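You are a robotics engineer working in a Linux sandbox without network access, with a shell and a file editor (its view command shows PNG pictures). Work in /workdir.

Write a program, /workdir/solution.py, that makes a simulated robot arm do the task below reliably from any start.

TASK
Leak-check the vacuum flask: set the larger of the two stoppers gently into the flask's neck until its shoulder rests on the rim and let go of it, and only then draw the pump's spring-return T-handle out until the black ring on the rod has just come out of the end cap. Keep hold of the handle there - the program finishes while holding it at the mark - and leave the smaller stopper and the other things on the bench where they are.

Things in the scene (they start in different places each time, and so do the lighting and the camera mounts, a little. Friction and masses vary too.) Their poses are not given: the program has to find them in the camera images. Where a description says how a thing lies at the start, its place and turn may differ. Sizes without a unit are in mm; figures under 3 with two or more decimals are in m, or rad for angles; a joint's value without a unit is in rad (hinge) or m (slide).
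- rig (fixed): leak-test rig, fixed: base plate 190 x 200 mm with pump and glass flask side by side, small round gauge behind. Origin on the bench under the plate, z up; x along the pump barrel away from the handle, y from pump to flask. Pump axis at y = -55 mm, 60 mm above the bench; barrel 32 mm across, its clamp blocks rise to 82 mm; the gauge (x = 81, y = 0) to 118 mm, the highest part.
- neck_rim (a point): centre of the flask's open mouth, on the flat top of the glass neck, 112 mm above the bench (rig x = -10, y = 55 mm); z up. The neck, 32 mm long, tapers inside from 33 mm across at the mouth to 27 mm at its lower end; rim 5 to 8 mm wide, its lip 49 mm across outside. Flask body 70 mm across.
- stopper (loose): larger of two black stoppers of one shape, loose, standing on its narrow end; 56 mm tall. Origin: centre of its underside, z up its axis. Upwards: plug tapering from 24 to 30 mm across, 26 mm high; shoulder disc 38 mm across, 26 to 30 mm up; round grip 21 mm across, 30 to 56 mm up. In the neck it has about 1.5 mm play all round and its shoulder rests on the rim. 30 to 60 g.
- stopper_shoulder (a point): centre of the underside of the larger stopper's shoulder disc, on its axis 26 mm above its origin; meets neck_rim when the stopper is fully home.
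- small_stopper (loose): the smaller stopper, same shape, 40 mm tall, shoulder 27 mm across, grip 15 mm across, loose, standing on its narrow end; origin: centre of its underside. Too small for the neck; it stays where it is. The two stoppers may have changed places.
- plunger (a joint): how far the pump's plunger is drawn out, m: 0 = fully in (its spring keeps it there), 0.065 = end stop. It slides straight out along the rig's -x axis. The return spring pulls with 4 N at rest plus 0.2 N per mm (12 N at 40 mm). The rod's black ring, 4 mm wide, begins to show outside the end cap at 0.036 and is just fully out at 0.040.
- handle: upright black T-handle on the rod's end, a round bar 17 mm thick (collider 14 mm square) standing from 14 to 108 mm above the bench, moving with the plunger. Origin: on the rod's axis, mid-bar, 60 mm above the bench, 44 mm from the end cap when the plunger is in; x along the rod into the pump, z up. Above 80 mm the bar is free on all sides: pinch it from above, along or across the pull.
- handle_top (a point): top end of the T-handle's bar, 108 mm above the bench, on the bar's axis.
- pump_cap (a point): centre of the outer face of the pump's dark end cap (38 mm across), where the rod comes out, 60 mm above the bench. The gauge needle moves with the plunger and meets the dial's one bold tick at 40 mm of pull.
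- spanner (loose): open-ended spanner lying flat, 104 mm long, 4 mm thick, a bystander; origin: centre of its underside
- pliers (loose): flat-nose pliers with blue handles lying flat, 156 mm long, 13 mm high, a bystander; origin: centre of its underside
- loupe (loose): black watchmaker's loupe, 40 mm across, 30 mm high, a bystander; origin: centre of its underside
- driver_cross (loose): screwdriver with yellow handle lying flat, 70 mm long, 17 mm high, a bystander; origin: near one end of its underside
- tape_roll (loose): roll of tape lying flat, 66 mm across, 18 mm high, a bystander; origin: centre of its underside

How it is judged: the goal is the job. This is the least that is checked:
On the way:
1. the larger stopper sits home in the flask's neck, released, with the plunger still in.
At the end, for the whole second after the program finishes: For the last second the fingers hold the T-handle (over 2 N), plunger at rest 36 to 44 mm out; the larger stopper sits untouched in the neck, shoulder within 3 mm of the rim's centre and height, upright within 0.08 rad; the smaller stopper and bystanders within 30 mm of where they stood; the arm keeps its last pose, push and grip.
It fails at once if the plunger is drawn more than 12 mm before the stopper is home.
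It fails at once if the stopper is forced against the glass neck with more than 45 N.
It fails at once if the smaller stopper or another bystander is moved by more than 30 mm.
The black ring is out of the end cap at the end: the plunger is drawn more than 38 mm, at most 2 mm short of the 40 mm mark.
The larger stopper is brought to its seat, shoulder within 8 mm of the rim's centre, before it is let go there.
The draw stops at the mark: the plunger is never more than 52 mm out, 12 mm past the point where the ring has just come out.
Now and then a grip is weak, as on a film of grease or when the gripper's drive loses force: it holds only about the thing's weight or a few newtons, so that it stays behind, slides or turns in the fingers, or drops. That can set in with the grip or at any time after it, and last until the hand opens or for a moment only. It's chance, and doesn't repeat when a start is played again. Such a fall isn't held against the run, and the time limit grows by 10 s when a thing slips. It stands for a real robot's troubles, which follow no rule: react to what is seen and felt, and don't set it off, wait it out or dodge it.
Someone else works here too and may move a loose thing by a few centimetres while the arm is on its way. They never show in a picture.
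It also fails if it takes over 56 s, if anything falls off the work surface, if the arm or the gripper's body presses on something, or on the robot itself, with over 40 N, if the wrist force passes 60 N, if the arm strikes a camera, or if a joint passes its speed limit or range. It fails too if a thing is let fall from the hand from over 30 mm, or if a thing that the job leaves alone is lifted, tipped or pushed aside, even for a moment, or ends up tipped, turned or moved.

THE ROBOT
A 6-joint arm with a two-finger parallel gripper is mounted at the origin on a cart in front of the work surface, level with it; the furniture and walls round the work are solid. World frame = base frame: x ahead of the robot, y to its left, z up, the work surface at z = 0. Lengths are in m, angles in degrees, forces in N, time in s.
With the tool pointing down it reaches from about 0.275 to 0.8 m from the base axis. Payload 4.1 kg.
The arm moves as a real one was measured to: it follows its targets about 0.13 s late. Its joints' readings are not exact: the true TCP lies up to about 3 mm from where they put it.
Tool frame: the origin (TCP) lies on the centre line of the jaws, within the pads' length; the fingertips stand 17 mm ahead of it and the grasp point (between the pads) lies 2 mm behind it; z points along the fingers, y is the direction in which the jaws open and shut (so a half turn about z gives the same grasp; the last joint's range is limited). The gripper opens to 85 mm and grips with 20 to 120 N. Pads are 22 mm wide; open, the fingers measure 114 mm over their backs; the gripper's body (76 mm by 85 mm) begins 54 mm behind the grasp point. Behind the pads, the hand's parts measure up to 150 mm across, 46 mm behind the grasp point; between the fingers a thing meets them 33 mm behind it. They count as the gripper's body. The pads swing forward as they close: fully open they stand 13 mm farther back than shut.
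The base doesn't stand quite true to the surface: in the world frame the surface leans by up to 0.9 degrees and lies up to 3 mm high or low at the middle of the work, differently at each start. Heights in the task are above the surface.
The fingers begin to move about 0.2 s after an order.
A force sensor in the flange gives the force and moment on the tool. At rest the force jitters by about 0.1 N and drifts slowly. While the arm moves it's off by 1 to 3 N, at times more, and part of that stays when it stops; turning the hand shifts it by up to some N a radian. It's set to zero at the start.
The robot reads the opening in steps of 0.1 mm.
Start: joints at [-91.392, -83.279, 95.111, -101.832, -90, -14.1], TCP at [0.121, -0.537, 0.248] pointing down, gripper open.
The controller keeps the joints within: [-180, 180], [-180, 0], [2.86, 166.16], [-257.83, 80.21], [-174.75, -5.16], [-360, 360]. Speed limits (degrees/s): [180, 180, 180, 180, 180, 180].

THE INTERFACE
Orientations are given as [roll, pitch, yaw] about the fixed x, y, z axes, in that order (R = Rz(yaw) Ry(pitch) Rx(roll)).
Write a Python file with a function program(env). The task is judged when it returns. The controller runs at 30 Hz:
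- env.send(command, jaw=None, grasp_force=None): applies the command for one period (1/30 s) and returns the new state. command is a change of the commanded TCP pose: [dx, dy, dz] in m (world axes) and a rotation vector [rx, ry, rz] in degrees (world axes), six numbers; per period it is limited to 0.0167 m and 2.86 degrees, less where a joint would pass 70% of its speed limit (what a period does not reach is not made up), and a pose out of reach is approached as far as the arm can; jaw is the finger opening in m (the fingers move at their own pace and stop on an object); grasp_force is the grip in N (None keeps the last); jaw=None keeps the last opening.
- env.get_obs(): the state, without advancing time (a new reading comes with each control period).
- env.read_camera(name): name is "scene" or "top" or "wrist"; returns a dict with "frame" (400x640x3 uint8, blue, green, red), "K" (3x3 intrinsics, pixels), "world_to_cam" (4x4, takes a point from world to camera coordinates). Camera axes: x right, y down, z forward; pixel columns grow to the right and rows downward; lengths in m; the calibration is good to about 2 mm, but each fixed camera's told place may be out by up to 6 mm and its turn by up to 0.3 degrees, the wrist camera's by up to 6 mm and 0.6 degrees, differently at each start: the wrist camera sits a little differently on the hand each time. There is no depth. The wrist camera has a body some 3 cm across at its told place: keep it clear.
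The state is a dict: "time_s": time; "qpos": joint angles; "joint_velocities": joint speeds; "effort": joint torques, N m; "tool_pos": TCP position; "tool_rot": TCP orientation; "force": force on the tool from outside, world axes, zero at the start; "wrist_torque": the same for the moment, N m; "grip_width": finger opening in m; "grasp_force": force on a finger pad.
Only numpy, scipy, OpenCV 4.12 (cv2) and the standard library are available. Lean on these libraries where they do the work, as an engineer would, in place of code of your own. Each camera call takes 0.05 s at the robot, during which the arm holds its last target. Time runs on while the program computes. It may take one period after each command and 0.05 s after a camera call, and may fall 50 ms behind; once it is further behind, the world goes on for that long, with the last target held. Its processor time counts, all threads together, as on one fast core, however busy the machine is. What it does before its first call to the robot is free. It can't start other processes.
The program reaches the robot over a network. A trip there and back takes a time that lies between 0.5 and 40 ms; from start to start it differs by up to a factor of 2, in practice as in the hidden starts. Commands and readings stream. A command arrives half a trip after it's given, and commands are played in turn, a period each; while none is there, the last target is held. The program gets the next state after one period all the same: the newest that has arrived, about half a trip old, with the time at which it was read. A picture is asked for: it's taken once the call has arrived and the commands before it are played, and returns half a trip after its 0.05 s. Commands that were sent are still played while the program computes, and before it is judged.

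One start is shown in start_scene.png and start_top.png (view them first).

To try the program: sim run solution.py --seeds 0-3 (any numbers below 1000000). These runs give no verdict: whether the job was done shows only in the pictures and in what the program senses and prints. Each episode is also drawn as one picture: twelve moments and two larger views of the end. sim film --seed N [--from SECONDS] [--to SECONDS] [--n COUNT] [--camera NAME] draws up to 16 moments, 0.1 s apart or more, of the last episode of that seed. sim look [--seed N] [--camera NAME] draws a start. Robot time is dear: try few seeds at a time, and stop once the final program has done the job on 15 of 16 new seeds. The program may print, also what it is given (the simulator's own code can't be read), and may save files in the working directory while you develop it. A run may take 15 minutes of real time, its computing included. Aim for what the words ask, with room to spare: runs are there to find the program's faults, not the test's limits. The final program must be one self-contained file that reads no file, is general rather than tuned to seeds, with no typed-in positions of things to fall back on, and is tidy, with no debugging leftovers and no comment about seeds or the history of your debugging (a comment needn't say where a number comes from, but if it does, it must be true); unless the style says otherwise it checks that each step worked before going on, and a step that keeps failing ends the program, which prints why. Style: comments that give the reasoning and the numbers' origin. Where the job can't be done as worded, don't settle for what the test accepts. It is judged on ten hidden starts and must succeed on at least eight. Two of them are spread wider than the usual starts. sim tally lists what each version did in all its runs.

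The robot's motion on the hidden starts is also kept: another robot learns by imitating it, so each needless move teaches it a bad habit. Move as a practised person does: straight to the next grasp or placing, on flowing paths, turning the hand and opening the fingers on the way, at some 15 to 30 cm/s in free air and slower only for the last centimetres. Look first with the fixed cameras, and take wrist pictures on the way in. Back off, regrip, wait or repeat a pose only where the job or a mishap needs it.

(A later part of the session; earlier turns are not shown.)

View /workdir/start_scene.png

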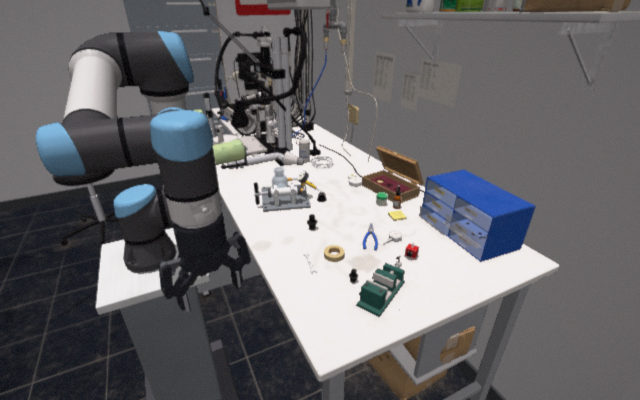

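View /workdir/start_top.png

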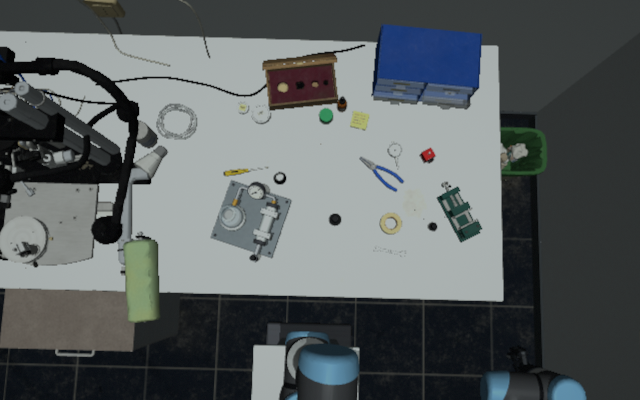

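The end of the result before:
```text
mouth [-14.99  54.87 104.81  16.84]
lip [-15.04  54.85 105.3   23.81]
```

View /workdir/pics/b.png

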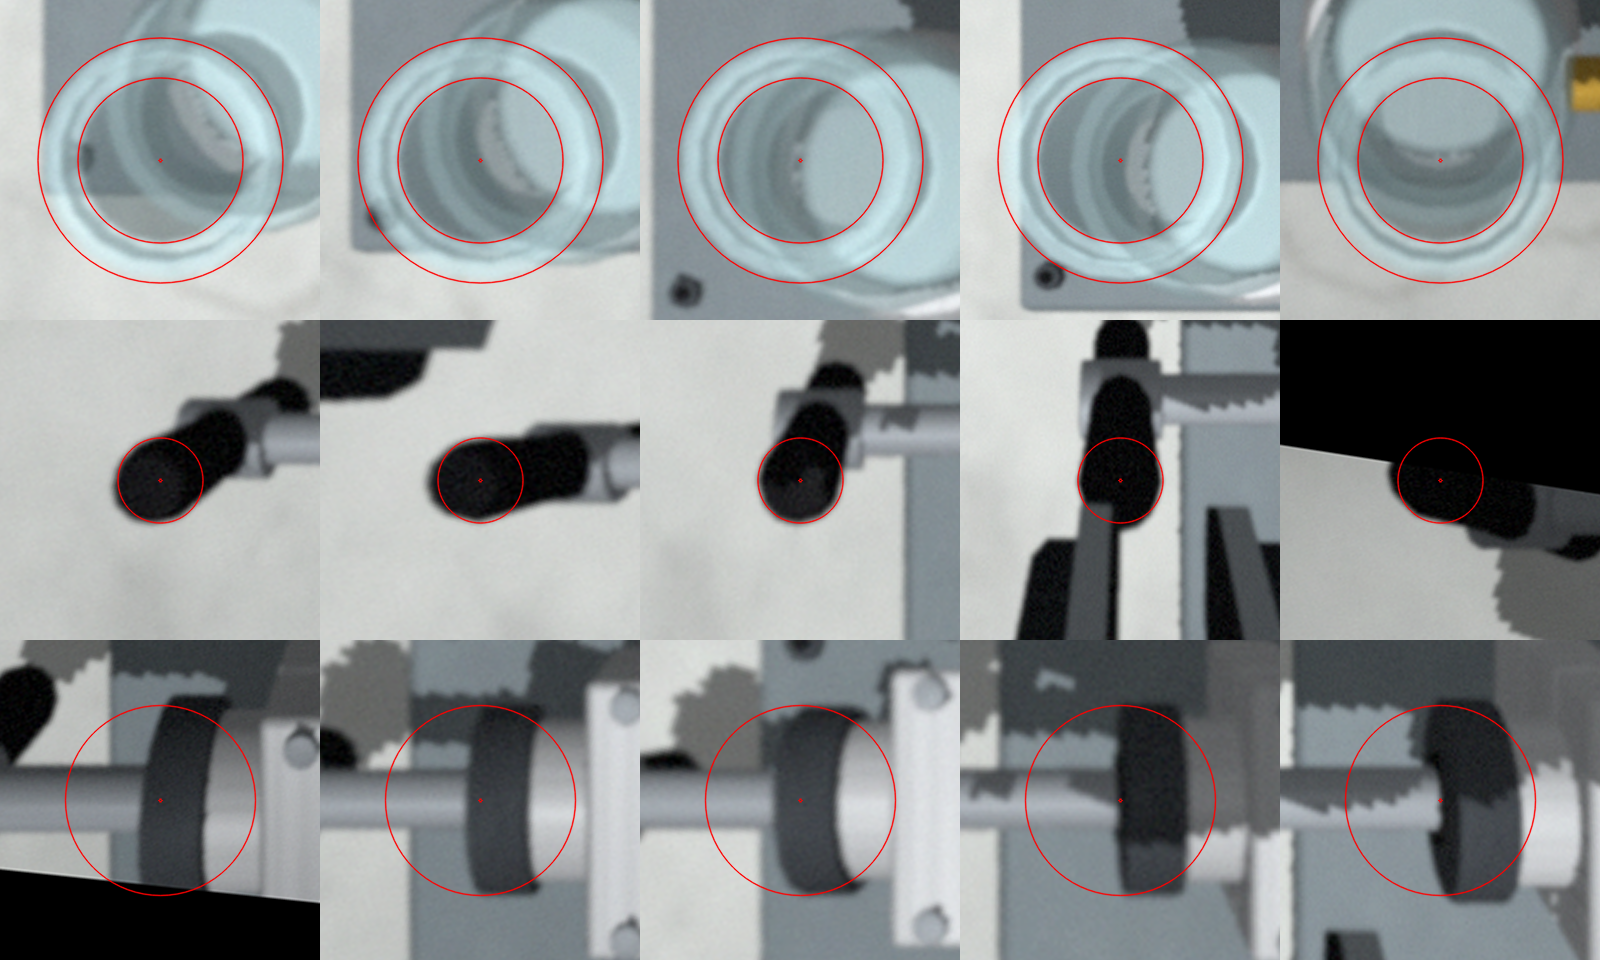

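```bash
cd /workdir; cat > solution.py <<'E'
"""Leak-check the vacuum flask: seat the larger stopper, then draw the pump to its mark.

The fixed cameras place the rig and the stopper to about a centimetre.  The neck leaves
only 1.5 mm of play, so wrist pictures taken on the way in do the rest, after the wrist
camera's mount has been calibrated on the gripper's own pads.  The glass is too faint to
measure reliably; the neck is placed from crisp marks on the same rigid rig instead.

Units: m, degrees, N, s.  A hand pose is [x, y, z, yaw, lean]: yaw is the heading of the
hand's camera side, lean a tilt about the jaw axis (positive lowers the camera side).
"""
from collections import deque, namedtuple

import cv2
import numpy as np
from scipy.interpolate import BPoly
from scipy.optimize import least_squares
from scipy.spatial.transform import Rotation

cv2.setNumThreads(1)  # processor time of all threads is charged, so more of them gain nothing

MM = 1e-3
DT = 1 / 30
UP = np.array([0.0, 0.0, 1.0])

# Rig frame.  The neck and the pump's y and heights are from the task sheet; the pump's x,
# the plate's centre and the marks were triangulated from wrist pictures of the rig.
NECK = np.array([-10, 55, 112]) * MM
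CAP = np.array([-64, -55, 60]) * MM
HANDLE_TOP = np.array([-108, -55, 108]) * MM
PLATE_CENTRE = np.array([5, 0, 11]) * MM
PLATE_HALF = np.array([95, 100]) * MM
ROD_RADIUS = 6 * MM
# Dark spots: the plate's four corner screws, the gauge's hub and its bold tick.
MARKS = np.array([[-78, -88, 15], [-78, 88, 15], [88, 88, 15], [88, -88, 15],
                  [75.5, -0.4, 97.6], [85.9, -9.0, 107.7]]) * MM
# Upright cylinders (x, y, radius, height) round flask, gauge, handle and pump.
RIG_BULK = np.array([[-10, 55, 38, 112], [81, 0, 32, 118], [-108, -55, 10, 108]]
                    + [[x, -55, 30, 82] for x in (-50, -20, 10, 40)]) * MM

# Stopper (task sheet): plug, disc and grip, each two (radius, height over shoulder) circles.
STOPPER_PARTS = np.array([[[12, -26], [15, 0]], [[19, 0], [19, 4]],
                          [[10.5, 4], [10.5, 30]]]) * MM
PLUG_LENGTH = 26 * MM
DISC_THICKNESS = 4 * MM
GRIP_WIDTH = 21 * MM
BAR_WIDTH = 14 * MM

RING_SHOWS = 36 * MM  # draw at which the ring's leading edge leaves the cap
DRAW = 40.7 * MM      # the ring is fully out at 40 mm; the rest covers the measuring error

PAD_HALF = 11 * MM
FINGERTIP = 17 * MM
STOPPER_JAW = 55 * MM  # 17 mm to spare on either side of the grip
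HANDLE_JAW = 40 * MM   # clears both stopper and bar, and keeps the fingers short of the cap

FAST = 0.28  # m/s in free air
TRIES = 4

Stopper = namedtuple("Stopper", "shoulder axis")  # the axis points from plug to grip


class Mishap(Exception):
    """A step went wrong in a way that another try may mend."""


class GiveUp(Exception):
    """The job can't go on."""


# ---------------------------------------------------------------- geometry

def unit(v):
    return v / np.linalg.norm(v, axis=-1, keepdims=True)


def heading(yaw):
    return np.array([np.cos(np.radians(yaw)), np.sin(np.radians(yaw)), 0.0])


def yaw_of(v, near=0.0):
    """Heading of a vector, within half a turn of `near`."""
    return near + (np.degrees(np.arctan2(v[1], v[0])) - near + 180) % 360 - 180


def rigid(rotvec, shift):
    T = np.eye(4)
    T[:3, :3] = cv2.Rodrigues(np.asarray(rotvec, float))[0]
    T[:3, 3] = shift
    return T


def apply(T, points):
    return points @ T[:3, :3].T + T[:3, 3]


def carried(T, stopper):
    return Stopper(apply(T, stopper.shoulder), T[:3, :3] @ stopper.axis)


def hand_frame(pose):
    T = np.eye(4)
    T[:3, :3] = Rotation.from_euler("xyz", [180, pose[4], pose[3]], degrees=True).as_matrix()
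    T[:3, 3] = pose[:3]
    return T


def shifted(pose, offset):
    return np.r_[pose[:3] + offset, pose[3:]]


def backed(pose, distance):
    """The pose drawn back along the fingers."""
    return shifted(pose, -distance * hand_frame(pose)[:3, 2])


def stopper_parts(stopper):
    """Points on the end circles of the stopper's three convex parts, shape (3, n, 3)."""
    side = unit(np.cross(stopper.axis, np.eye(3)[np.argmin(np.abs(stopper.axis))]))
    turn = np.linspace(0, 2 * np.pi, 32, endpoint=False)[:, None]
    ring = np.cos(turn) * side + np.sin(turn) * np.cross(stopper.axis, side)
    radius, height = STOPPER_PARTS[..., 0, None, None], STOPPER_PARTS[..., 1, None, None]
    return (stopper.shoulder + radius * ring + height * stopper.axis).reshape(3, -1, 3)


# ---------------------------------------------------------------- pictures

class View:
    """A picture with its projection.  A wrist view also knows the hand's frame and opening."""

    def __init__(self, shot):
        self.frame = shot["frame"]
        self.grey = cv2.cvtColor(self.frame, cv2.COLOR_BGR2GRAY).astype(np.float32)
        # Shadows scale brightness, so contrast in the logarithm is the same in and out of them.
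        self.log = cv2.log(self.grey + 10)
        self.K = np.asarray(shot["K"], float)
        self.told = np.asarray(shot["world_to_cam"], float)
        self.to_cam = self.told
        self.hand = None
        self.fingers = np.zeros(self.grey.shape, np.uint8)

    def project(self, points, to_cam=None):
        q = apply(self.to_cam if to_cam is None else to_cam, points) @ self.K.T
        return q[..., :2] / np.maximum(q[..., 2:], 1e-3)

    def eye(self):
        return np.linalg.inv(self.to_cam)[:3, 3]

    def on_plane(self, pixels, z):
        """World points at height z that are seen at the pixels."""
        pixels = np.concatenate([pixels, np.ones_like(pixels[..., :1])], -1)
        rays = pixels @ np.linalg.inv(self.K).T @ self.to_cam[:3, :3]
        eye = self.eye()
        return eye + rays * (z - eye[2]) / rays[..., 2:]

    def scale(self, point):
        """Pixels per metre at a point."""
        return self.K[0, 0] / max(apply(self.to_cam, point)[2], 0.05)

    def shows(self, pixels):
        """Which pixels are inside the picture and not behind a finger."""
        return sample(1 - self.fingers, pixels, cv2.BORDER_CONSTANT) > 0

    def mask_fingers(self, width):
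        """Mark the fingers as two boxes each, a little larger than pad and knuckle."""
        # The pads stand 13 mm back when fully open; 3 mm at 50 mm was seen in pictures.
        tip = FINGERTIP - np.interp(width / MM, [25, 50, 85], [0, 3, 13]) * MM
        for side in (-1, 1):
            for half, thick, front, back in ((11.5, 12, 1, -38), (15, 45, -32, -60)):
                box = np.array([[x * MM, side * (width / 2 + y * MM), tip + z * MM]
                                for x in (-half, half) for y in (-0.5, thick)
                                for z in (front, back)])
                fill_hull(self.fingers, self.project(apply(self.hand, box)), 1)


def sample(image, pixels, border=cv2.BORDER_REPLICATE):
    grid = np.asarray(pixels, np.float32)
    flat = grid if grid.ndim == 3 else grid.reshape(1, -1, 2)
    return cv2.remap(image, flat, None, cv2.INTER_LINEAR, borderMode=border).reshape(grid.shape[:-1])


def fill_hull(image, pixels, value, line=cv2.LINE_8):
    cv2.fillConvexPoly(image, cv2.convexHull(np.round(pixels * 16).astype(np.int32)), value, line, 4)


def vertex(before, peak, after):
    """Offset of a peak from its highest sample, by a parabola."""
    return 0.5 * (after - before) / np.maximum(2 * peak - before - after, 1e-9)


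def peaks(image, floor, count):
    """The strongest local maxima above `floor`: sub-pixel (column, row) and values."""
    is_peak = (image == cv2.dilate(image, np.ones((5, 5)))) & (image > floor)
    r, c = np.array(np.nonzero(is_peak[1:-1, 1:-1])) + 1
    best = np.argsort(-image[r, c])[:count]
    r, c = r[best], c[best]
    top = image[r, c]
    return np.c_[c + vertex(image[r, c - 1], top, image[r, c + 1]),
                 r + vertex(image[r - 1, c], top, image[r + 1, c])], top


def dark_spots(log, sigma):
    """Smaller curvature of the smoothed image: high on dark spots, low on edges and lines."""
    smooth = cv2.GaussianBlur(log, (0, 0), sigma)
    xx, yy, xy = (cv2.Sobel(smooth, cv2.CV_32F, *order) / 4 for order in ((2, 0), (0, 2), (1, 1)))
    return ((xx + yy) / 2 - np.hypot((xx - yy) / 2, xy)) * float(sigma) ** 2


def patch(image, centre, step, half):
    """Square cut-out of 2 half + 1 samples, `step` pixels apart."""
    ticks = np.arange(-half, half + 1) * step
    return sample(image, np.stack(np.meshgrid(ticks, ticks), -1) + centre)


def find_edges(view, pixels, normals, reach):
    """Sub-pixel dark-to-bright edge along each normal, and whether there is a clear one."""
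    steps = np.arange(-reach - 3, reach + 4)
    lines = pixels[:, None] + steps[:, None] * normals[:, None]
    along = (normals[:, ::-1] * [1, -1])[:, None]
    profile = sum(sample(view.grey, lines + k * along) for k in (-1, 0, 1)) / 3
    slope = np.gradient(profile, axis=1)
    before, here, after = slope[:, 2:-4], slope[:, 3:-3], slope[:, 4:-2]
    # Relative to its dark side, a black thing's edge beats the edge of a shadow.
    contrast = np.where((here >= before) & (here > after), here / (profile[:, :-6] + 10), 0)
    best = np.arange(len(pixels)), contrast.argmax(1)
    offset = best[1] - reach + vertex(before[best], here[best], after[best])
    return pixels + offset[:, None] * normals, contrast[best] > 0.12


# ---------------------------------------------------------------- the stopper in a picture

def match_stopper(view, stopper, reach):
    """Slide the stopper's silhouette up to `reach` over the picture: correlation, stopper."""
    cell, half = 1.5 * MM, 25
    centre = view.project(stopper.shoulder)
    step = cell * view.scale(stopper.shoulder)
    shape = np.full((2 * half + 1,) * 2, 255, np.uint8)
    for part in view.project(stopper_parts(stopper)):
        fill_hull(shape, (part - centre) / step + half, 0)
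    # Only a 7 mm band round the silhouette counts, so that neighbours don't.
    band = cv2.dilate(255 - shape, cv2.getStructuringElement(cv2.MORPH_ELLIPSE, (11, 11)))
    slack = int(reach / cell) + 1
    image = patch(view.log, centre, step, half + slack)
    hidden = patch(view.fingers, centre, step, half + slack) > 0
    image[hidden] = np.percentile(image, 60)
    score = cv2.matchTemplate(image, cv2.GaussianBlur(shape.astype(np.float32), (0, 0), 1),
                              cv2.TM_CCOEFF_NORMED, mask=band)
    # Correlation ignores contrast; a stain of the right shape is not dark enough.
    core = cv2.blur(image, (9, 9))[half:-half, half:-half]
    score[~np.isfinite(score) | (core > np.percentile(image, 75) - 0.35)] = 0
    places, values = peaks(score, 0, 1)
    if not len(values):
        return 0.0, stopper
    shoulder = view.on_plane(centre + (places[0] - slack) * step, stopper.shoulder[2])
    return float(values[0]), Stopper(shoulder, stopper.axis)


def outline(view, stopper):
    """Points on the visible part of the stopper's silhouette, with outward picture normals."""
    covered = view.fingers.copy()
    points, normals = [], []
    for part in stopper_parts(stopper):
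        pixels = view.project(part)
        fill_hull(covered, pixels, 1)
        hull = cv2.convexHull(pixels.astype(np.float32), returnPoints=False)[:, 0]
        hull = np.r_[hull, hull[0]]
        sides = np.diff(pixels[hull], axis=0)
        length = np.r_[0, np.cumsum(np.linalg.norm(sides, axis=1))]
        at = np.arange(0, length[-1], 3.0)
        points.append(np.stack([np.interp(at, length, c) for c in part[hull].T], -1))
        normals.append(unit(sides[np.searchsorted(length, at, "right") - 1, ::-1] * [1, -1]))
    points, normals = np.vstack(points), np.vstack(normals)
    pixels = view.project(points)
    free = sample(1 - covered, pixels + 3 * normals, cv2.BORDER_CONSTANT) > 0
    free &= (sample(covered, pixels + 1.5 * normals) == 0) & view.shows(pixels - 2 * normals)
    return points[free], normals[free]


def fit_stopper(view, stopper, shifts, turns=(), reaches=(7, 4, 2)):
    """Fit the silhouette to the picture's edges: share of the outline that agrees, stopper.

    `shifts` and `turns` (rad) are the ways it may move, each as long as is plausible.
    """
    moves = np.array([np.r_[s, 0, 0, 0] for s in shifts] + [np.r_[0, 0, 0, t] for t in turns])
    total, agreement = np.zeros(len(moves)), 0.0
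    for reach in reaches:
        points, normals = outline(view, stopper)
        if len(points) < 12:
            return 0.0, stopper
        edges, clear = find_edges(view, view.project(points), normals, reach)
        flow = moves[:, None, :3] + np.cross(moves[:, None, 3:], points - stopper.shoulder)

        def misfit(x):
            error = view.project(points + np.tensordot(x, flow, 1)) - edges
            return (error * normals).sum(1)[clear]

        # arcsinh keeps a few false edges from dragging the fit.
        x = least_squares(lambda x: np.r_[np.arcsinh(2 * misfit(x)), total + x],
                          0 * total, method="lm", xtol=1e-3, ftol=1e-3).x
        total += x
        move = x @ moves
        stopper = Stopper(stopper.shoulder + move[:3], Rotation.from_rotvec(move[3:]).apply(stopper.axis))
        agreement = np.sum(np.abs(misfit(x)) < 1.0) / len(points)
    return agreement, stopper


def is_upright(stopper):
    return stopper.axis[2] > np.cos(np.radians(30))


def standing(place, floor=0.0):
    return Stopper(np.r_[place[:2], floor + PLUG_LENGTH], UP)


def lying(place, floor):
    """The ways to lie: on disc and plug (axis 15 degrees up) or disc and grip (18 down)."""
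    return [Stopper(np.r_[place[:2], floor + 18.5 * MM],
                    np.cos(rise) * heading(yaw) + np.sin(rise) * UP)
            for rise in np.radians([15, -18]) for yaw in range(0, 360, 20)]


# ---------------------------------------------------------------- the bench from above

CELL = 3 * MM  # about one pixel of the top camera
# Everything ahead of the base that the arm can reach, with room for the rig's plate.
BENCH = np.stack(np.meshgrid(np.arange(0.24, 0.92, CELL), np.arange(-0.66, 0.66, CELL)), -1)


def plan_view(view, image, z):
    """The image resampled on the BENCH grid at height z."""
    return sample(image, view.project(np.dstack([BENCH, np.full(BENCH.shape[:2], z)])))


def dark_things(view, count):
    """Places within reach where something dark of about the stopper's size is seen."""
    spots = dark_spots(plan_view(view, view.log, PLUG_LENGTH), 13 * MM / CELL)
    spots[np.linalg.norm(BENCH, axis=-1) > 0.82] = 0
    places = [np.r_[BENCH[0, 0] + cell * CELL, PLUG_LENGTH] for cell in peaks(spots, 0.06, count)[0]]
    return [place for place in places if view.shows(view.project(place))]


def find_rig(top):
    """Rig frame from the top camera: a plate-sized rectangle that is darker than the bench."""
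    # The plate is bluish grey, so it stands out best in red.
    plan = cv2.log(plan_view(top, top.frame[..., 2].astype(np.float32), PLATE_CENTRE[2]) + 10)
    size = plan.shape[::-1]
    a, b = np.round(PLATE_HALF / CELL).astype(int)
    found = []
    for yaw in range(-45, 45, 3):
        warp = cv2.getRotationMatrix2D((size[0] / 2, size[1] / 2), yaw, 1)
        warp[0, 2] += size[0] / 4
        turned = cv2.warpAffine(plan, warp, (size[0] * 3 // 2, size[1]), borderMode=cv2.BORDER_REPLICATE)
        # Clipped, so that a long faint edge counts for more than a short strong one.
        gx = cv2.blur(np.clip(cv2.Sobel(turned, cv2.CV_32F, 1, 0), -0.5, 0.5), (3, 2 * b - 1))
        gy = cv2.blur(np.clip(cv2.Sobel(turned, cv2.CV_32F, 0, 1), -0.5, 0.5), (2 * a - 1, 3))
        sides = np.array([-gx[b:-b, :-2 * a], gx[b:-b, 2 * a:], -gy[:-2 * b, a:-a], gy[2 * b:, a:-a]])
        _, score, _, cell = cv2.minMaxLoc(sides.min(0) + sides.mean(0))
        centre = BENCH[0, 0] + CELL * (cv2.invertAffineTransform(warp) @ [cell[0] + a, cell[1] + b, 1])
        found.append((score, yaw, centre))
    score, yaw, centre = max(found, key=lambda f: f[0])
    if score < 0.25:
        raise GiveUp("the rig's plate is not in the top picture")

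    def pump_contrast(frame):
        dark = apply(frame, np.array([CAP + [6 * MM, 0, 15 * MM], HANDLE_TOP - 10 * MM * UP]))
        bright = apply(frame, np.array([CAP + [60 * MM, 0, 15 * MM], NECK - 60 * MM * UP]))
        return sample(top.log, top.project(bright)).sum() - sample(top.log, top.project(dark)).sum()

    # The plate is nearly square: dark cap and handle, bright barrel and flask tell its front.
    return max((rigid(np.radians(y) * UP, np.r_[centre, 0] - PLATE_CENTRE[0] * heading(y))
                for y in yaw + np.arange(-180, 180, 90)), key=pump_contrast)


def find_standing_stopper(top, scene):
    """The larger stopper: its width from above and its profile from the side must both fit."""
    best_score, best = 0.0, None
    for place in dark_things(top, 12):
        from_top, stopper = match_stopper(top, standing(place), 8 * MM)
        from_side, _ = match_stopper(scene, stopper, 18 * MM)
        if from_top > 0.6 and from_top + from_side > best_score:
            best_score, best = from_top + from_side, stopper
    if best is None:
        raise GiveUp("the larger stopper is not in the top picture")
    return best


def find_clutter(top, stopper):
    """Other dark things on the bench as thin cylinders, taken to be 50 mm tall."""
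    plan = plan_view(top, top.grey, PLUG_LENGTH)[::2, ::2]
    dark = (plan < 0.55 * np.median(plan)).astype(np.uint8)
    _, labels = cv2.connectedComponents(dark)
    dark[np.isin(labels, labels[:, 0])] = 0  # the floor, seen in front of the bench
    places = BENCH[::2, ::2][dark > 0]
    places = places[np.linalg.norm(places - stopper.shoulder[:2], axis=1) > 30 * MM]
    return np.c_[places, np.tile([CELL, 50 * MM], (len(places), 1))]


def clearance(pose, cylinders):
    """Least gap between the half-open hand, taken as a few balls, and upright cylinders."""
    balls = np.array([[0, side * y, z, r] for side in (-1, 1)
                      for y, z, r in ((33, 3, 13), (36, -20, 15), (50, -50, 22))]
                     + [[0, 0, -90, 45], [0, 0, -160, 50], [80, 10, -125, 25]]) * MM
    centres = apply(hand_frame(pose), balls[:, :3])[:, None]
    aside = np.linalg.norm(centres[..., :2] - cylinders[:, :2], axis=-1) - cylinders[:, 2]
    above = centres[..., 2] - cylinders[:, 3]
    return np.min(np.hypot(np.maximum(aside, 0), np.maximum(above, 0)) - balls[:, 3:], initial=1.0)


# ---------------------------------------------------------------- wrist camera and rig

class Survey:
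    """Joint estimate of the wrist camera's mount error and the rig's frame."""

    # Prior spreads (rad, m) of mount and rig, in line with the sheet's camera and bench errors.
    SPREAD = np.r_[np.radians([0.4] * 3), [4 * MM] * 3, np.radians([0.5, 0.5, 3]), 0.02, 0.02, 4 * MM]

    def __init__(self, env, rig):
        self.env = env
        self.first_rig = self.rig = rig
        self.x = np.zeros(12)
        self.mount = np.eye(4)
        self.sightings = []
        self.calibrate_on_pads()

    def look(self):
        view = View(self.env.read_camera("wrist"))
        view.to_cam = self.mount @ view.told
        view.hand = np.linalg.inv(view.told) @ self.hand_to_cam
        view.mask_fingers(self.env.get_obs()["grip_width"])
        return view

    def calibrate_on_pads(self):
        """Fit the mount to the pads' grey side faces, which lie at known places on the hand."""
        self.pad_view = view = View(self.env.read_camera("wrist"))
        state = self.env.get_obs()
        turn = Rotation.from_euler("xyz", state["tool_rot"], degrees=True)
        self.hand_to_cam = view.told @ rigid(turn.as_rotvec(), state["tool_pos"])
        # Measured in pictures: a face runs from 1.45 to 6.85 mm outside the opening, and
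        # with the jaws wide open it ends 4.3 mm ahead of the TCP.
        points, inward = [], []
        for side in (-1, 1):
            edge = ([(1.45, z, side, 0) for z in range(-26, 2, 3)]
                    + [(6.85, z, -side, 0) for z in range(-26, 2, 3)]
                    + [(y, 4.3, 0, -1) for y in (2.9, 3.7, 4.6, 5.4)])
            points += [[PAD_HALF, side * (state["grip_width"] / 2 + y * MM), z * MM] for y, z, _, _ in edge]
            inward += [[0, dy, dz] for _, _, dy, dz in edge]
        points, inward = np.array(points), np.array(inward, float)
        pixels = view.project(points, self.hand_to_cam)
        along = view.project(points + np.cross([MM, 0, 0], inward), self.hand_to_cam) - pixels
        across = view.project(points + MM * inward, self.hand_to_cam) - pixels
        normals = unit(along[:, ::-1] * [1, -1])
        normals *= np.sign((normals * across).sum(1, keepdims=True))
        # A mount 6 mm and 0.6 degrees out moves a pad by up to 25 pixels: place each coarsely.
        shifts = np.mgrid[-28:29, -28:29].reshape(2, -1).T[:, None]
        for pad in np.split(np.arange(len(points)), 2):
            rise = (sample(view.log, shifts + pixels[pad] + 2 * normals[pad])
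                    - sample(view.log, shifts + pixels[pad] - 2 * normals[pad]))
            pixels[pad] += shifts[np.minimum(rise, 0.7).sum(1).argmax()]
        for reach in (4, 2):
            edges, clear = find_edges(view, pixels, normals, reach)
            self.pads = points[clear], edges[clear], normals[clear]
            self.solve()
            pixels = view.project(points, self.mount @ self.hand_to_cam)
        if np.mean(clear & (np.abs(((pixels - edges) * normals).sum(1)) < 1)) < 0.6:
            raise GiveUp("the wrist camera can't be calibrated on the finger pads")

    def solve(self):
        points, edges, normals = self.pads

        def frames(x):
            return rigid(x[:3], x[3:6]), self.first_rig @ rigid(x[6:9], x[9:])

        def misfit(scaled):
            mount, rig = frames(scaled * self.SPREAD)
            errors = [((self.pad_view.project(points, mount @ self.hand_to_cam) - edges) * normals).sum(1)]
            errors += [(view.project(marks, mount @ view.told @ rig) - pixels).ravel()
                       for view, marks, pixels in self.sightings[-4:]]
            return np.r_[np.arcsinh(np.concatenate(errors) / 0.5), scaled]

        self.x = least_squares(misfit, self.x, method="lm", xtol=1e-3, ftol=1e-3).x
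        self.mount, self.rig = frames(self.x * self.SPREAD)

    def sight_rig(self, view):
        """Refine the estimate with the marks in a wrist view; False if too few are seen."""
        # The first search covers the top camera's error, later ones only our own.
        reach, agree, needed = (6 * MM, 2.5 * MM, 2) if self.sightings else (26 * MM, 6 * MM, 3)
        cell = 0.7 * MM
        half = int(reach / cell) + 8
        ids, pixels, strengths, offsets = [], [], [], []
        for i, mark in enumerate(apply(self.rig, MARKS)):
            centre, step = view.project(mark), cell * view.scale(mark)
            spots = dark_spots(patch(view.log, centre, step, half), 2.2 * MM / cell)
            for place, strength in zip(*peaks(spots, 0.07, 5)):
                pixel = centre + (place - half) * step
                offset = view.on_plane(pixel, mark[2]) - mark
                surround = pixel + 7 * step * np.array([[1, 0], [-1, 0], [0, 1], [0, -1]])
                if np.linalg.norm(offset) < reach and view.shows(surround).all():
                    ids.append(i), pixels.append(pixel), strengths.append(strength), offsets.append(offset)
        if not ids:
            return False
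        # True marks are all displaced alike: take the offset with the strongest support.
        ids, offsets = np.array(ids), np.array(offsets)
        apart = np.linalg.norm(offsets[:, None] - offsets, axis=-1)
        votes = np.minimum(strengths, 0.2) * np.maximum(1 - (apart / (1.5 * agree)) ** 2, 0)
        votes = np.array([votes * (ids == i) for i in range(len(MARKS))])
        votes = votes[:, votes.max(2).sum(0).argmax()]
        chosen = votes.argmax(1)[votes.max(1) > 0]
        marks, pixels = MARKS[ids[chosen]], np.array(pixels)[chosen]
        before = self.x, self.mount, self.rig
        while len(marks) >= needed:
            self.sightings.append((view, marks, pixels))
            self.solve()
            error = np.linalg.norm(view.project(marks, self.mount @ view.told @ self.rig) - pixels, axis=1)
            if error.max() < 2:
                view.to_cam = self.mount @ view.told
                return True
            self.sightings.pop()
            self.x, self.mount, self.rig = before
            marks, pixels = (np.delete(a, error.argmax(), 0) for a in (marks, pixels))
        return False

    def read_draw(self, view, expected):
        """The plunger's draw from the ring's leading edge on the rod; None if it isn't seen."""
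        eye = apply(np.linalg.inv(self.rig), view.eye()) - CAP
        turn = np.arctan2(eye[2], eye[1]) + np.radians(np.linspace(-35, 35, 7))
        ring = CAP + np.c_[np.full(7, RING_SHOWS - expected), ROD_RADIUS * np.cos(turn), ROD_RADIUS * np.sin(turn)]
        pixels = view.project(apply(self.rig, ring))
        per_mm = view.project(apply(self.rig, ring - [MM, 0, 0])) - pixels
        edges, clear = find_edges(view, pixels, unit(per_mm), 7)
        draws = expected + MM * (((edges - pixels) * per_mm).sum(1) / (per_mm ** 2).sum(1))[clear]
        if len(draws) < 4 or np.sum(np.abs(draws - np.median(draws)) < 0.5 * MM) < 4:
            return None
        return np.median(draws)


# ---------------------------------------------------------------- motion

class Arm:
    """Streams hand poses.  A running mean over 0.27 s rounds off starts, stops and corners."""

    WINDOW = 8
    BRAKING = 0.5   # m/s^2
    TURN_RATE = 70  # degrees/s, under the controller's 86

    def __init__(self, env):
        self.env = env
        self.state = env.get_obs()
        self.command = np.r_[self.state["tool_pos"], self.state["tool_rot"][2], self.state["tool_rot"][1]]
        self.recent = deque([self.command] * self.WINDOW, self.WINDOW)
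        self.forces = deque([np.zeros(3)], 8)
        self.jaw = self.squeeze = None

    @property
    def target(self):
        return self.recent[-1]

    @property
    def position(self):
        return np.asarray(self.state["tool_pos"])

    def force(self, periods):
        return np.mean(list(self.forces)[-periods:], axis=0)

    def step(self, pose):
        self.recent.append(pose)
        command = np.mean(self.recent, axis=0)
        # The controller drops what exceeds 16.7 mm or 2.86 degrees a period, so never ask for it.
        change = command - self.command
        change /= max(1, np.linalg.norm(change[:3]) / 0.0125, np.linalg.norm(change[3:]) / 2.6)
        turn = hand_frame(self.command + change)[:3, :3] @ hand_frame(self.command)[:3, :3].T
        self.state = self.env.send(np.r_[change[:3], Rotation.from_matrix(turn).as_rotvec(degrees=True)],
                                   jaw=self.jaw, grasp_force=self.squeeze)
        self.command = self.command + change
        self.forces.append(np.asarray(self.state["force"]))

    def path(self, *poses, speed=FAST, end_speed=0.03):
        """One pose per period along the Bezier curve from the present target over `poses`."""
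        curve = BPoly(np.array([self.target, *poses])[:, None], [0, 1])(np.linspace(0, 1, 100))
        change = np.diff(curve, axis=0)
        length = np.linalg.norm(change[:, :3], axis=1)
        left = np.cumsum(length[::-1])[::-1]
        pace = np.minimum(speed, np.sqrt(end_speed ** 2 + 2 * self.BRAKING * left))
        turning = np.linalg.norm(change[:, 3:], axis=1) / self.TURN_RATE
        time = np.r_[0, np.cumsum(np.maximum(length / pace, turning) + 1e-9)]
        ticks = np.linspace(0, time[-1], int(np.ceil(time[-1] / DT)) + 1)[1:]
        return np.stack([np.interp(ticks, time, column) for column in curve.T], -1)

    def follow(self, poses, watch=None):
        for pose in poses:
            self.step(pose)
            if watch:
                watch()

    def move(self, *poses, watch=None, **pace):
        self.follow(self.path(*poses, **pace), watch)

    def settle(self, watch=None, within=0.5 * MM):
        """Let the lagging arm arrive at its target."""
        for _ in range(self.WINDOW + 10):
            self.follow([self.target], watch)
            if np.allclose(self.command, self.target) and np.linalg.norm(self.position - self.target[:3]) < within:
                return

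    def halt(self):
        """Stop where the hand is now, taking back the part of the command it hasn't followed yet."""
        here = np.r_[self.position, self.command[3:]]
        self.recent.extend([here] * self.WINDOW)
        self.step(here)

    def close(self, squeeze):
        """Shut the fingers until they stand still; returns the opening."""
        self.jaw, self.squeeze = 0.0, squeeze
        widths = [self.state["grip_width"]]
        for _ in range(40):
            self.step(self.target)
            widths.append(self.state["grip_width"])
            if len(widths) > 10 and widths[-4] - widths[-1] < 0.3 * MM:  # they start 0.2 s late
                break
        return widths[-1]

    def release(self, jaw):
        """Open the fingers, waiting only until they are off what they held."""
        clear = min(self.state["grip_width"] + 3 * MM, jaw - MM)
        self.jaw = jaw
        for _ in range(30):
            self.step(self.target)
            if self.state["grip_width"] > clear:
                return
        raise GiveUp("the fingers don't open")


# ---------------------------------------------------------------- the job

class LeakCheck:
    def __init__(self, env):
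        self.env = env
        top, scene = View(env.read_camera("top")), View(env.read_camera("scene"))
        self.survey = Survey(env, find_rig(top))
        self.stopper = find_standing_stopper(top, scene)
        self.clutter = find_clutter(top, self.stopper)
        self.free_spot = self.stopper.shoulder  # where the stopper is known to have room to stand
        self.held = None                        # the stopper in the hand's frame
        self.arm = Arm(env)

    def run(self):
        for attempt in range(TRIES):
            try:
                if attempt:
                    self.find_stopper_again()
                    if self.is_home(self.stopper):
                        break
                self.pick_stopper()
                if not is_upright(self.stopper):
                    self.stand_stopper_up()
                    self.pick_stopper()
                self.carry_to_neck()
                self.seat_stopper()
                break
            except Mishap as mishap:
                print(f"{self.arm.state['time_s']:.1f} s: {mishap}")
        else:
            raise GiveUp(f"the stopper isn't home after {TRIES} tries")
        for attempt in range(TRIES):
            try:
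                self.grip_handle(first=not attempt)
                self.draw_to_mark()
                return
            except Mishap as mishap:
                print(f"{self.arm.state['time_s']:.1f} s: {mishap}")
                self.let_handle_back()
        raise GiveUp(f"the handle isn't held at the mark after {TRIES} tries")

    # ---- places

    def on_rig(self, point):
        return apply(self.survey.rig, point)

    def work_yaw(self):
        """Jaws along the pump, camera on the pump's side: one heading serves the whole job."""
        return yaw_of(-self.survey.rig[:3, 1], near=-90)

    def roomiest(self, poses):
        """The first of the poses that leaves the hand 12 mm of room, else the one with most."""
        bulk = np.c_[self.on_rig(RIG_BULK[:, :3] * [1, 1, 0])[:, :2], RIG_BULK[:, 2:]]
        poses = [pose for pose in poses if clearance(pose, bulk) > 0]
        if not poses:
            raise GiveUp("the stopper is too close to the rig for the hand to get at it")
        return max(poses, key=lambda p: min(clearance(p, bulk), clearance(p, self.clutter), 12 * MM))

    def grasp_pose(self, yaw, lean):
        """Pads on the stopper's grip, 4 mm off its disc and at least 4 mm off the bench."""
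        shoulder, axis = self.stopper
        if not is_upright(self.stopper):
            yaw = yaw_of(-axis, near=yaw)
        across, _, ahead = hand_frame([0, 0, 0, yaw, lean])[:3, :3].T

        def pad_reach(direction):
            return FINGERTIP * abs(ahead @ direction) + PAD_HALF * abs(across @ direction)

        tcp = shoulder + (DISC_THICKNESS + 4 * MM + pad_reach(axis)) * axis
        if not is_upright(self.stopper):
            floor = stopper_parts(self.stopper)[..., 2].min()
            sideways = unit(UP - axis[2] * axis)
            tcp = tcp + sideways * max(0, floor + 4 * MM + pad_reach(UP) - tcp[2]) / sideways[2]
        return np.r_[tcp, yaw, lean]

    def choose_grasp(self):
        yaw = self.work_yaw()
        if is_upright(self.stopper):
            return self.roomiest([self.grasp_pose(yaw + turn, 0) for turn in (0, 20, -20, 40, -40, 60, -60, 90)])
        # Leaning over the grip's end shares the turn that rights it between picking and placing.
        return self.roomiest([self.grasp_pose(yaw, lean) for lean in (-40, -30, -20, -10)])

    def placing_pose(self, shoulder, yaw):
        """Hand pose that holds the stopper upright with its shoulder at a point."""
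        lean = np.degrees(np.arctan2(-self.held.axis[0], -self.held.axis[2]))
        pose = np.r_[0, 0, 0, yaw, lean]
        return shifted(pose, shoulder - apply(hand_frame(pose), self.held.shoulder))

    def is_home(self, stopper):
        # A picture tells height less well than place; a stopper that isn't in the neck is far higher.
        off = stopper.shoulder - self.on_rig(NECK)
        return is_upright(stopper) and np.linalg.norm(off[:2]) < 4 * MM and abs(off[2]) < 6 * MM

    # ---- picking the stopper

    def sight_stopper(self, view):
        """Update the stopper from a wrist view; returns how far it is from where it was thought."""
        before = self.stopper
        _, rough = match_stopper(view, before, 70 * MM)
        turns = () if is_upright(before) else (0.3 * UP, 0.05 * unit(np.cross(UP, before.axis)))
        agreement, stopper = fit_stopper(view, rough, 8 * MM * np.eye(3), turns)
        if agreement < 0.55 or abs(stopper.shoulder[2] - before.shoulder[2]) > 20 * MM:
            return None
        self.stopper = stopper
        return np.linalg.norm((stopper.shoulder - before.shoulder)[:2])

    def pick_stopper(self):
        arm = self.arm
        arm.jaw = STOPPER_JAW
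        grasp = self.choose_grasp()
        # Come in along the fingers.  The arm trails its target by a few centimetres, so both
        # pictures are taken on the move, with the fingertips still above the stopper.
        far = np.linalg.norm(arm.target[:3] - grasp[:3])
        swing = backed(grasp, min(0.16, 0.05 + 0.4 * far))
        arm.move(swing, swing, backed(grasp, 65 * MM), end_speed=0.16)
        if self.sight_stopper(self.survey.look()) is not None:
            grasp = self.choose_grasp()
        for _ in range(TRIES):
            arm.move(backed(grasp, 45 * MM), backed(grasp, 28 * MM), speed=0.16, end_speed=0.08)
            moved = self.sight_stopper(self.survey.look())
            if moved is None:
                raise Mishap("the stopper is not where it was seen")
            grasp = self.grasp_pose(*grasp[3:]) if moved < 8 * MM else self.choose_grasp()
            if moved < 8 * MM:
                break
        else:
            raise Mishap("the stopper keeps moving")
        arm.move(backed(grasp, 15 * MM), grasp, speed=0.1, watch=self.bump_guard())
        self.close_on("stopper", GRIP_WIDTH, 40)
        # The jaws centre the stopper between them; otherwise it stays as it was seen.
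        shoulder, axis = carried(np.linalg.inv(hand_frame(grasp)), self.stopper)
        self.held = Stopper(shoulder * [1, 0, 1], unit(axis * [1, 0, 1]))

    def bump_guard(self):
        """A watch that stops the arm when it meets something; 15 N is well over the noise."""
        rest = self.arm.force(8)

        def watch():
            if np.linalg.norm(self.arm.force(1) - rest) > 15:
                self.arm.halt()
                raise Mishap("the hand bumped into something")
        return watch

    def close_on(self, name, width, squeeze):
        opening = self.arm.close(squeeze)
        if abs(opening - width) > 4 * MM:
            raise Mishap(f"the fingers closed to {opening / MM:.1f} mm, which is not the {name}")

    # ---- carrying and seating it

    def watch_stopper(self):
        if self.arm.state["grip_width"] < GRIP_WIDTH - 5 * MM:
            raise Mishap("the stopper slipped out of the fingers")
        here = np.r_[self.arm.position, self.arm.command[3:]]
        self.stopper = carried(hand_frame(here), self.held)

    def sight_held(self, view):
        """Follow a slide or turn of the stopper in the fingers; returns how far its tip moved."""
        across, jaws, ahead = view.hand[:3, :3].T
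        agreement, seen = fit_stopper(view, carried(view.hand, self.held),
                                      (0.5 * MM * across, 8 * MM * ahead), (0.1 * jaws,), (16, 6, 2))
        seen = carried(np.linalg.inv(view.hand), seen)
        moved = np.linalg.norm(seen.shoulder - self.held.shoulder - PLUG_LENGTH * (seen.axis - self.held.axis))
        if agreement < 0.6 or moved < 2 * MM:
            return 0.0
        self.held = seen
        return moved

    def carry_to_neck(self):
        """Arc over the rig to 15 mm above the neck, sighting the rig twice on the way."""
        arm, yaw = self.arm, self.work_yaw()

        def gate():
            return self.placing_pose(self.on_rig(NECK) + (PLUG_LENGTH + 15 * MM) * UP, yaw)

        planned = gate()
        crest = shifted(planned, 55 * MM * UP)
        lift = np.r_[arm.target[:2], crest[2], arm.target[3:]]
        path = arm.path(lift, lift, crest, crest, planned, end_speed=0.06)
        # With the target 50 mm short of the neck the camera has most of the plate in view.
        split = np.argmax(np.linalg.norm(path[:, :3] - crest[:3], axis=1) < 50 * MM)
        arm.follow(path[:split], self.watch_stopper)
        view = self.survey.look()
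        self.survey.sight_rig(view)
        self.sight_held(view)
        rest = path[split:]
        arm.follow(rest + np.linspace(0, 1, len(rest))[:, None] * (gate() - planned), self.watch_stopper)
        for _ in range(TRIES):
            view = self.survey.look()
            sighted = self.survey.sight_rig(view)
            self.sight_held(view)
            if sighted and np.linalg.norm(gate()[:3] - arm.target[:3]) < 4 * MM:
                return
            if not sighted:
                self.view_rig_from_above(self.watch_stopper)
            arm.move(gate(), watch=self.watch_stopper)
        raise GiveUp("the stopper can't be lined up with the neck")

    def view_rig_from_above(self, watch=None):
        """Start the rig's survey afresh from where the whole plate is in the picture."""
        self.arm.move(np.r_[self.on_rig(np.array([0, 0.03, 0.28])), self.work_yaw(), 0], watch=watch)
        self.arm.settle(watch, within=5 * MM)
        self.survey.sightings.clear()
        if not self.survey.sight_rig(self.survey.look()):
            raise GiveUp("the wrist camera can't find the rig's marks")

    def lower_until_touch(self, goal, creep_from):
        """Lower the stopper to `goal`, creeping over the last `creep_from` and as far beyond.

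        Returns the height above the goal at which it touched, or None if it never did.
        """
        arm = self.arm
        history = deque(arm.forces, 14)
        yielded = np.zeros(3)
        for poses, pace in (((shifted(goal, (arm.target[2] - goal[2]) * 0.9 * UP),) * 2
                             + (shifted(goal, creep_from * UP),), 0.06),
                            ((shifted(goal, -(creep_from + 3 * MM) * UP),), 0.01)):
            for pose in arm.path(*poses, speed=pace, end_speed=0.01):
                arm.follow([shifted(pose, yielded)], self.watch_stopper)
                # The sensor's offset wanders on the move, so compare with a moment ago.
                push = arm.force(1) - np.median(list(history)[:-3], axis=0)
                history.append(arm.force(1))
                if np.linalg.norm(push[:2]) > max(5, push[2]):  # the neck's wall: give way to it
                    yielded[:2] += 0.3 * MM * unit(push[:2])
                if push[2] > max(5, np.linalg.norm(push[:2])) or np.linalg.norm(push) > 20:
                    arm.halt()
                    return arm.position[2] - goal[2]
        return None

    def seat_stopper(self):
        arm = self.arm
        touch = self.lower_until_touch(self.placing_pose(self.on_rig(NECK), arm.target[3]), 3 * MM)
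        if touch is None or touch > 5 * MM:
            raise GiveUp(f"seat {touch}")
        arm.release(HANDLE_JAW)
        arm.move(backed(arm.target, 45 * MM), end_speed=0.15)
        view = self.survey.look()
        self.survey.sight_rig(view)
        self.stopper = Stopper(self.on_rig(NECK), UP)
        if self.sight_stopper(view) is None or not self.is_home(self.stopper):
            raise Mishap("the stopper is not seen home in the neck")

    # ---- after a mishap

    def find_stopper_again(self):
        raise GiveUp("todo")

    def stand_stopper_up(self):
        raise GiveUp("todo")

    # ---- the pump

    def handle_pose(self, draw):
        """Fingertips 84 mm above the bench: the most of the bar that is free on all sides."""
        return np.r_[self.on_rig(HANDLE_TOP - [draw, 0, 7 * MM]), self.work_yaw(), 0]

    def grip_handle(self, first):
        """Pinch the bar along the pull, so that a finger bears the spring and friction needn't."""
        arm = self.arm
        arm.jaw = HANDLE_JAW
        # 1 mm out, so that any error draws the plunger a little rather than jam it on its stop.
        grasp = self.handle_pose(MM)
        above = np.r_[grasp[:2], arm.target[2], grasp[3:]]
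        arm.move(above, above, backed(grasp, 30 * MM), end_speed=0.13)
        arm.move(grasp, speed=0.13, watch=self.bump_guard())
        self.close_on("handle", BAR_WIDTH, 80)

    def watch_handle(self):
        if abs(self.arm.state["grip_width"] - BAR_WIDTH) > 4 * MM:
            raise Mishap("the grip on the handle gave way")

    def draw_to_mark(self):
        arm, target = self.arm, DRAW
        for _ in range(TRIES):
            arm.move(self.handle_pose(target), speed=0.07, end_speed=0.01, watch=self.watch_handle)
            arm.settle(self.watch_handle, within=0.2 * MM)
            view = self.survey.look()
            draw = self.survey.read_draw(view, DRAW)
            if draw is None:
                raise Mishap("the black ring is not seen at the end cap")
            if abs(draw - DRAW) < 0.7 * MM:
                print(f"holding the handle at the mark: the ring shows {draw / MM:.1f} mm of draw")
                return
            target += DRAW - draw
        raise Mishap("the ring doesn't come to rest at the mark")

    def let_handle_back(self):
        raise GiveUp("todo")


def program(env):
    try:
        LeakCheck(env).run()
    except GiveUp as reason:
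        print(f"stopped: {reason}")
E
cat > dev/t1.py <<'E'
import sys,time,pickle;sys.path.insert(0,'/workdir')
from solution import *
import glob
np.set_printoptions(precision=2,suppress=True,linewidth=170)
class Env:
    def __init__(s,d):s.d=d
    def read_camera(s,n):return s.d[n]
    def get_obs(s):return s.d['obs']
for i in range(12):
    d=pickle.load(open(f'data/s{i}.pkl','rb'))
    t0=time.process_time();top,sc=View(d['top']),View(d['scene']);rig=find_rig(top);t1=time.process_time();st=find_standing_stopper(top,sc);t2=time.process_time();S=Survey(Env(d),rig);t3=time.process_time()
    p,e,n=S.pads;err=((S.pad_view.project(p,S.mount@S.hand_to_cam)-e)*n).sum(1)
    print(i,rig[:2,3]*1e3,round(yaw_of(rig[:3,0])),st.shoulder*1e3,'cam',np.linalg.inv(S.mount@S.hand_to_cam)[:3,3]*1e3,np.degrees((S.x*S.SPREAD)[:3]),len(p),err.std().round(2),np.diff([t0,t1,t2,t3]))
    L=[]
    for pl in dark_things(top,12):
        a,s=match_stopper(top,standing(pl),.008);L.append((round(a,2),round(match_stopper(sc,s,.018)[0],2),int(pl[0]*1e3),int(pl[1]*1e3)))
    print('    ',sorted(L,key=lambda l:-l[0]-l[1])[:4])
E
python3 dev/t1.py
```

```text
0 [635.44  42.08] -18 [ 483.12 -117.44   26.  ] cam [  82.98    7.17 -120.12] [-0.27 -0.28 -0.31] 48 0.15 [0.05 0.06 0.01]
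     [(0.94, 0.9, 482, -117), (0.79, 0.77, 733, -361), (0.69, 0.7, 756, -40), (0.65, 0.68, 566, -293)]
1 [539.96 251.8 ] 18 [ 542.44 -247.39   26.  ] cam [  82.27   13.55 -120.66] [-0.22 -0.09 -0.2 ] 48 0.12 [0.05 0.06 0.01]
     [(0.91, 0.87, 542, -246), (0.69, 0.64, 694, 245), (0.66, 0.59, 446, -288), (0.69, 0.55, 516, -500)]
2 [591.72 133.65] -15 [515.18 -61.77  26.  ] cam [  84.52    8.99 -122.18] [-0.2   0.16  0.33] 47 0.13 [0.04 0.05 0.01]
     [(0.91, 0.81, 514, -62), (0.7, 0.67, 720, 35), (0.72, 0.59, 501, -461), (0.67, 0.61, 554, -258)]
3 [620.49 217.06] 12 [ 501.67 -349.94   26.  ] cam [  79.67    8.52 -120.1 ] [-0.19 -0.18  0.34] 48 0.24 [0.04 0.05 0.01]
     [(0.94, 0.89, 501, -348), (0.81, 0.76, 733, -361), (0.69, 0.65, 771, 192), (0.72, 0.6, 496, -470)]
4 [612.4   77.96] -18 [ 627.52 -215.34   26.  ] cam [  79.11    9.81 -126.  ] [-0.16  0.03 -0.34] 47 0.17 [0.04 0.05 0.01]
     [(0.92, 0.93, 626, -215), (0.76, 0.78, 725, -354), (0.71, 0.58, 489, -462), (0.62, 0.65, 489, -274)]
5 [609.08 217.2 ] -9 [ 418.53 -395.31   26.  ] cam [  76.17    8.22 -123.9 ] [-0.07  0.04  0.15] 46 0.17 [0.04 0.05 0.01]
     [(0.9, 0.87, 418, -393), (0.76, 0.72, 729, -351), (0.71, 0.59, 494, -462), (0.67, 0.56, 517, -507)]
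6 [560.15 177.1 ] -6 [ 473.32 -189.78   26.  ] cam [  79.84    7.78 -117.29] [-0.27 -0.08 -0.29] 46 0.18 [0.04 0.05 0.01]
     [(0.96, 0.92, 473, -189), (0.81, 0.78, 733, -361), (0.71, 0.7, 696, 99), (0.69, 0.64, 557, -154)]
7 [616.59 240.76] -12 [ 460.23 -213.45   26.  ] cam [  79.84   11.56 -120.36] [-0.35  0.06 -0.19] 46 0.18 [0.04 0.06 0.01]
     [(0.94, 0.92, 459, -212), (0.77, 0.78, 736, -354), (0.66, 0.68, 744, 154), (0.65, 0.67, 506, -262)]
8 [647.57 118.54] 12 [ 597.77 -227.59   26.  ] cam [  81.38   11.96 -120.12] [-0.2   0.13  0.23] 47 0.15 [0.05 0.06 0.01]
     [(0.92, 0.92, 597, -227), (0.77, 0.76, 731, -359), (0.71, 0.59, 495, -467), (0.61, 0.66, 450, -164)]
9 [595.4  135.77] -15 [ 513.19 -242.57   26.  ] cam [  80.53    7.62 -119.79] [ 0.05  0.12 -0.08] 47 0.17 [0.05 0.06 0.01]
     [(0.91, 0.86, 512, -241), (0.76, 0.75, 736, -354), (0.71, 0.6, 503, -463), (0.66, 0.58, 460, -118)]
10 [615.83  96.13] -15 [538.38 -46.12  26.  ] cam [  83.72   12.96 -124.35] [-0.16 -0.21 -0.21] 48 0.13 [0.04 0.06 0.01]
     [(0.97, 0.86, 538, -46), (0.8, 0.74, 734, -352), (0.69, 0.71, 734, 0), (0.71, 0.63, 538, -304)]
11 [559.25 205.63] -18 [ 324.72 -315.99   26.  ] cam [  84.79    8.69 -123.58] [-0.24  0.35  0.25] 47 0.15 [0.04 0.05 0.01]
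     [(0.91, 0.87, 325, -316), (0.8, 0.72, 726, -364), (0.72, 0.6, 488, -465), (0.64, 0.62, 530, -190)]
```

```bash
cd /workdir; python3 - <<'E'
s=open('solution.py').read()
s=s.replace("range(-26, 2, 3)","range(-29, -1, 3)").replace("(y, 4.3, 0, -1)","(y, 1.3, 0, -1)").replace("ends 4.3 mm","ends 1.3 mm").replace("(11.5, 12, 1, -38)","(11.5, 12, -1.5, -38)")
open('solution.py','w').write(s)
E
cat > dev/tail.py <<'E'

# ======== development wrapper
import pickle as _pk, time as _tm, traceback as _tb
np.set_printoptions(precision=1,suppress=True,linewidth=170)
_prog=program
class _Rec:
    def __init__(s,env): s.env=env;s.ev=[]
    def send(s,c,jaw=None,grasp_force=None):
        o=s.env.send(c,jaw=jaw,grasp_force=grasp_force);s.ev.append(('send',o,np.array(c),jaw));return o
    def get_obs(s):
        o=s.env.get_obs();s.ev.append(('obs',o));return o
    def read_camera(s,n):
        o=s.env.read_camera(n);s.ev.append(('cam',o,n,s.env.get_obs()));return o
_E=[None]
def _say(*a): print('  %.2f'%_E[0].get_obs()['time_s'],*a)
def _wrap(o,n,f):
    g=o[n] if isinstance(o,dict) else getattr(o,n)
    def w(*a,**k):
        t=_tm.process_time();r=g(*a,**k);_say(n,'(%dms)'%((_tm.process_time()-t)*1e3),f(r,*a));return r
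    if isinstance(o,dict):o[n]=w
    else:setattr(o,n,w)
_wrap(globals(),'fit_stopper',lambda r,v,s,*a:'%.2f %s d%s ax%s'%(r[0],r[1].shoulder*1e3,(r[1].shoulder-s.shoulder)*1e3,r[1].axis*57.3))
_wrap(Survey,'sight_rig',lambda r,s,v:'%s n=%d neck%s handle%s tilt%s'%(r,len(s.sightings[-1][1]) if r else 0,apply(s.rig,NECK)*1e3,apply(s.rig,HANDLE_TOP)*1e3,s.rig[:2,2]*57.3))
_wrap(Survey,'read_draw',lambda r,s,v,e:'%s tcp-draw %s'%(r and round(r*1e3,2),(HANDLE_TOP-apply(np.linalg.inv(s.rig),v.hand[:3,3]))*1e3))
_wrap(LeakCheck,'lower_until_touch',lambda r,*a:r and round(r*1e3,2))
_wrap(Arm,'close',lambda r,s,*a:'%.1f grip %.1f'%(r*1e3,s.state['grasp_force']))
def program(env):
    _E[0]=env;r=_Rec(env)
    try:_prog(r)
    except Exception: print(_tb.format_exc())
    finally:
        import hashlib
        h=hashlib.md5(np.asarray(r.ev[0][1]['world_to_cam']).tobytes()).hexdigest()[:6]
        _pk.dump(r.ev,open(f'/workdir/data/run_{h}.pkl','wb'));print('rec',h)
E
cat > dev/go.sh <<'E'
cd /workdir; cat solution.py $2 dev/tail.py > dev/logged.py; sim run dev/logged.py --seeds $1 | tee dev/last.txt | sed 's/(forces smoothed.*limit)//'
awk '/^seed [0-9]+:/{s=$2+0} /^ *rec /{system("mv data/run_"$2".pkl data/r"s".pkl")}' dev/last.txt
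E
bash dev/go.sh 0-2
```

```text
seed 0: ran (5.33 s, 0.14 s of it while the program computed)
  peaks : {'wrist_N': 19.25, 'joint_speed': 0.29}
  printed:
      2.72 fit_stopper (3ms) 1.00 [ 481.5 -112.1   16.7] d[ 1.7  4.3 -9.3] ax[ 0.   0.  57.3]
      3.13 fit_stopper (3ms) 0.99 [ 481.3 -112.    18.7] d[-0.3 -0.   2. ] ax[ 0.   0.  57.3]
      4.00 close (15ms) 33.2 grip 38.1
    4.0 s: the fingers closed to 33.2 mm, which is not the stopper
    stopped: todo
    rec e9833b
seed 1: ran (14.1 s, 0.14 s of it while the program computed)
  peaks : {'wrist_N': 29.91, 'joint_speed': 0.2}
  printed:
      2.58 fit_stopper (3ms) 0.91 [ 548.7 -253.3   17.7] d[ 0.4  3.  -8.3] ax[ 0.   0.  57.3]
      3.01 fit_stopper (7ms) 0.87 [ 548.4 -253.2   19.1] d[ 0.6 -1.4  1.5] ax[ 0.   0.  57.3]
      4.01 close (18ms) 19.7 grip 59.1
      6.31 sight_rig (6ms) True n=4 neck[517.2 296.7 110.9] handle[459.1 161.4 107.2] tilt[-0.1  0.2]
      6.31 fit_stopper (3ms) 0.90 [521.  183.3 198.6] d[-0.3  0.9 -1.1] ax[ 0.5 -1.5 57.3]
      6.84 sight_rig (5ms) True n=3 neck[517.1 297.8 110.3] handle[458.7 162.5 106.9] tilt[-0.1  0.3]
      6.84 fit_stopper (3ms) 0.88 [515.9 285.9 176.6] d[-0.1  0.3 -0.4] ax[ 0.3 -1.  57.3]
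      8.44 lower_until_touch (60ms) -3.1
      9.07 sight_rig (8ms) True n=3 neck[516.7 298.3 110.3] handle[458.2 163.  107. ] tilt[0.1 0.3]
      9.07 fit_stopper (4ms) 0.75 [516.8 298.9 104.8] d[-0.2  2.8 -5.4] ax[ 0.   0.  57.3]
      10.70 close (16ms) 12.4 grip 80.1
      12.03 read_draw (0ms) 39.46 tcp-draw [39.5 -0.   6.1]
      12.78 read_draw (0ms) 40.71 tcp-draw [40.7 -0.   6.1]
    holding the handle at the mark: the ring shows 40.7 mm of draw
    rec f9dca1
seed 2: ran (5.62 s, 0.14 s of it while the program computed)
  peaks : {'wrist_N': 15.53, 'joint_speed': 0.28}; upsets: ['stopper was moved 19 mm at 2.7 s']
  printed:
      2.95 fit_stopper (4ms) 1.00 [528.2 -66.2  11.8] d[  2.8   5.7 -14.2] ax[ 0.   0.  57.3]
      3.44 fit_stopper (3ms) 1.00 [527.5 -66.7  15.1] d[-0.3 -0.4  3.3] ax[ 0.   0.  57.3]
      4.28 close (12ms) 33.2 grip 38.4
    4.3 s: the fingers closed to 33.2 mm, which is not the stopper
    stopped: todo
    rec c900d2
seed 0 drawn, picture: /workdir/pics/film_16_0.png
seed 1 drawn, picture: /workdir/pics/film_16_1.png
seed 2 drawn, picture: /workdir/pics/film_16_2.png
3 run
```

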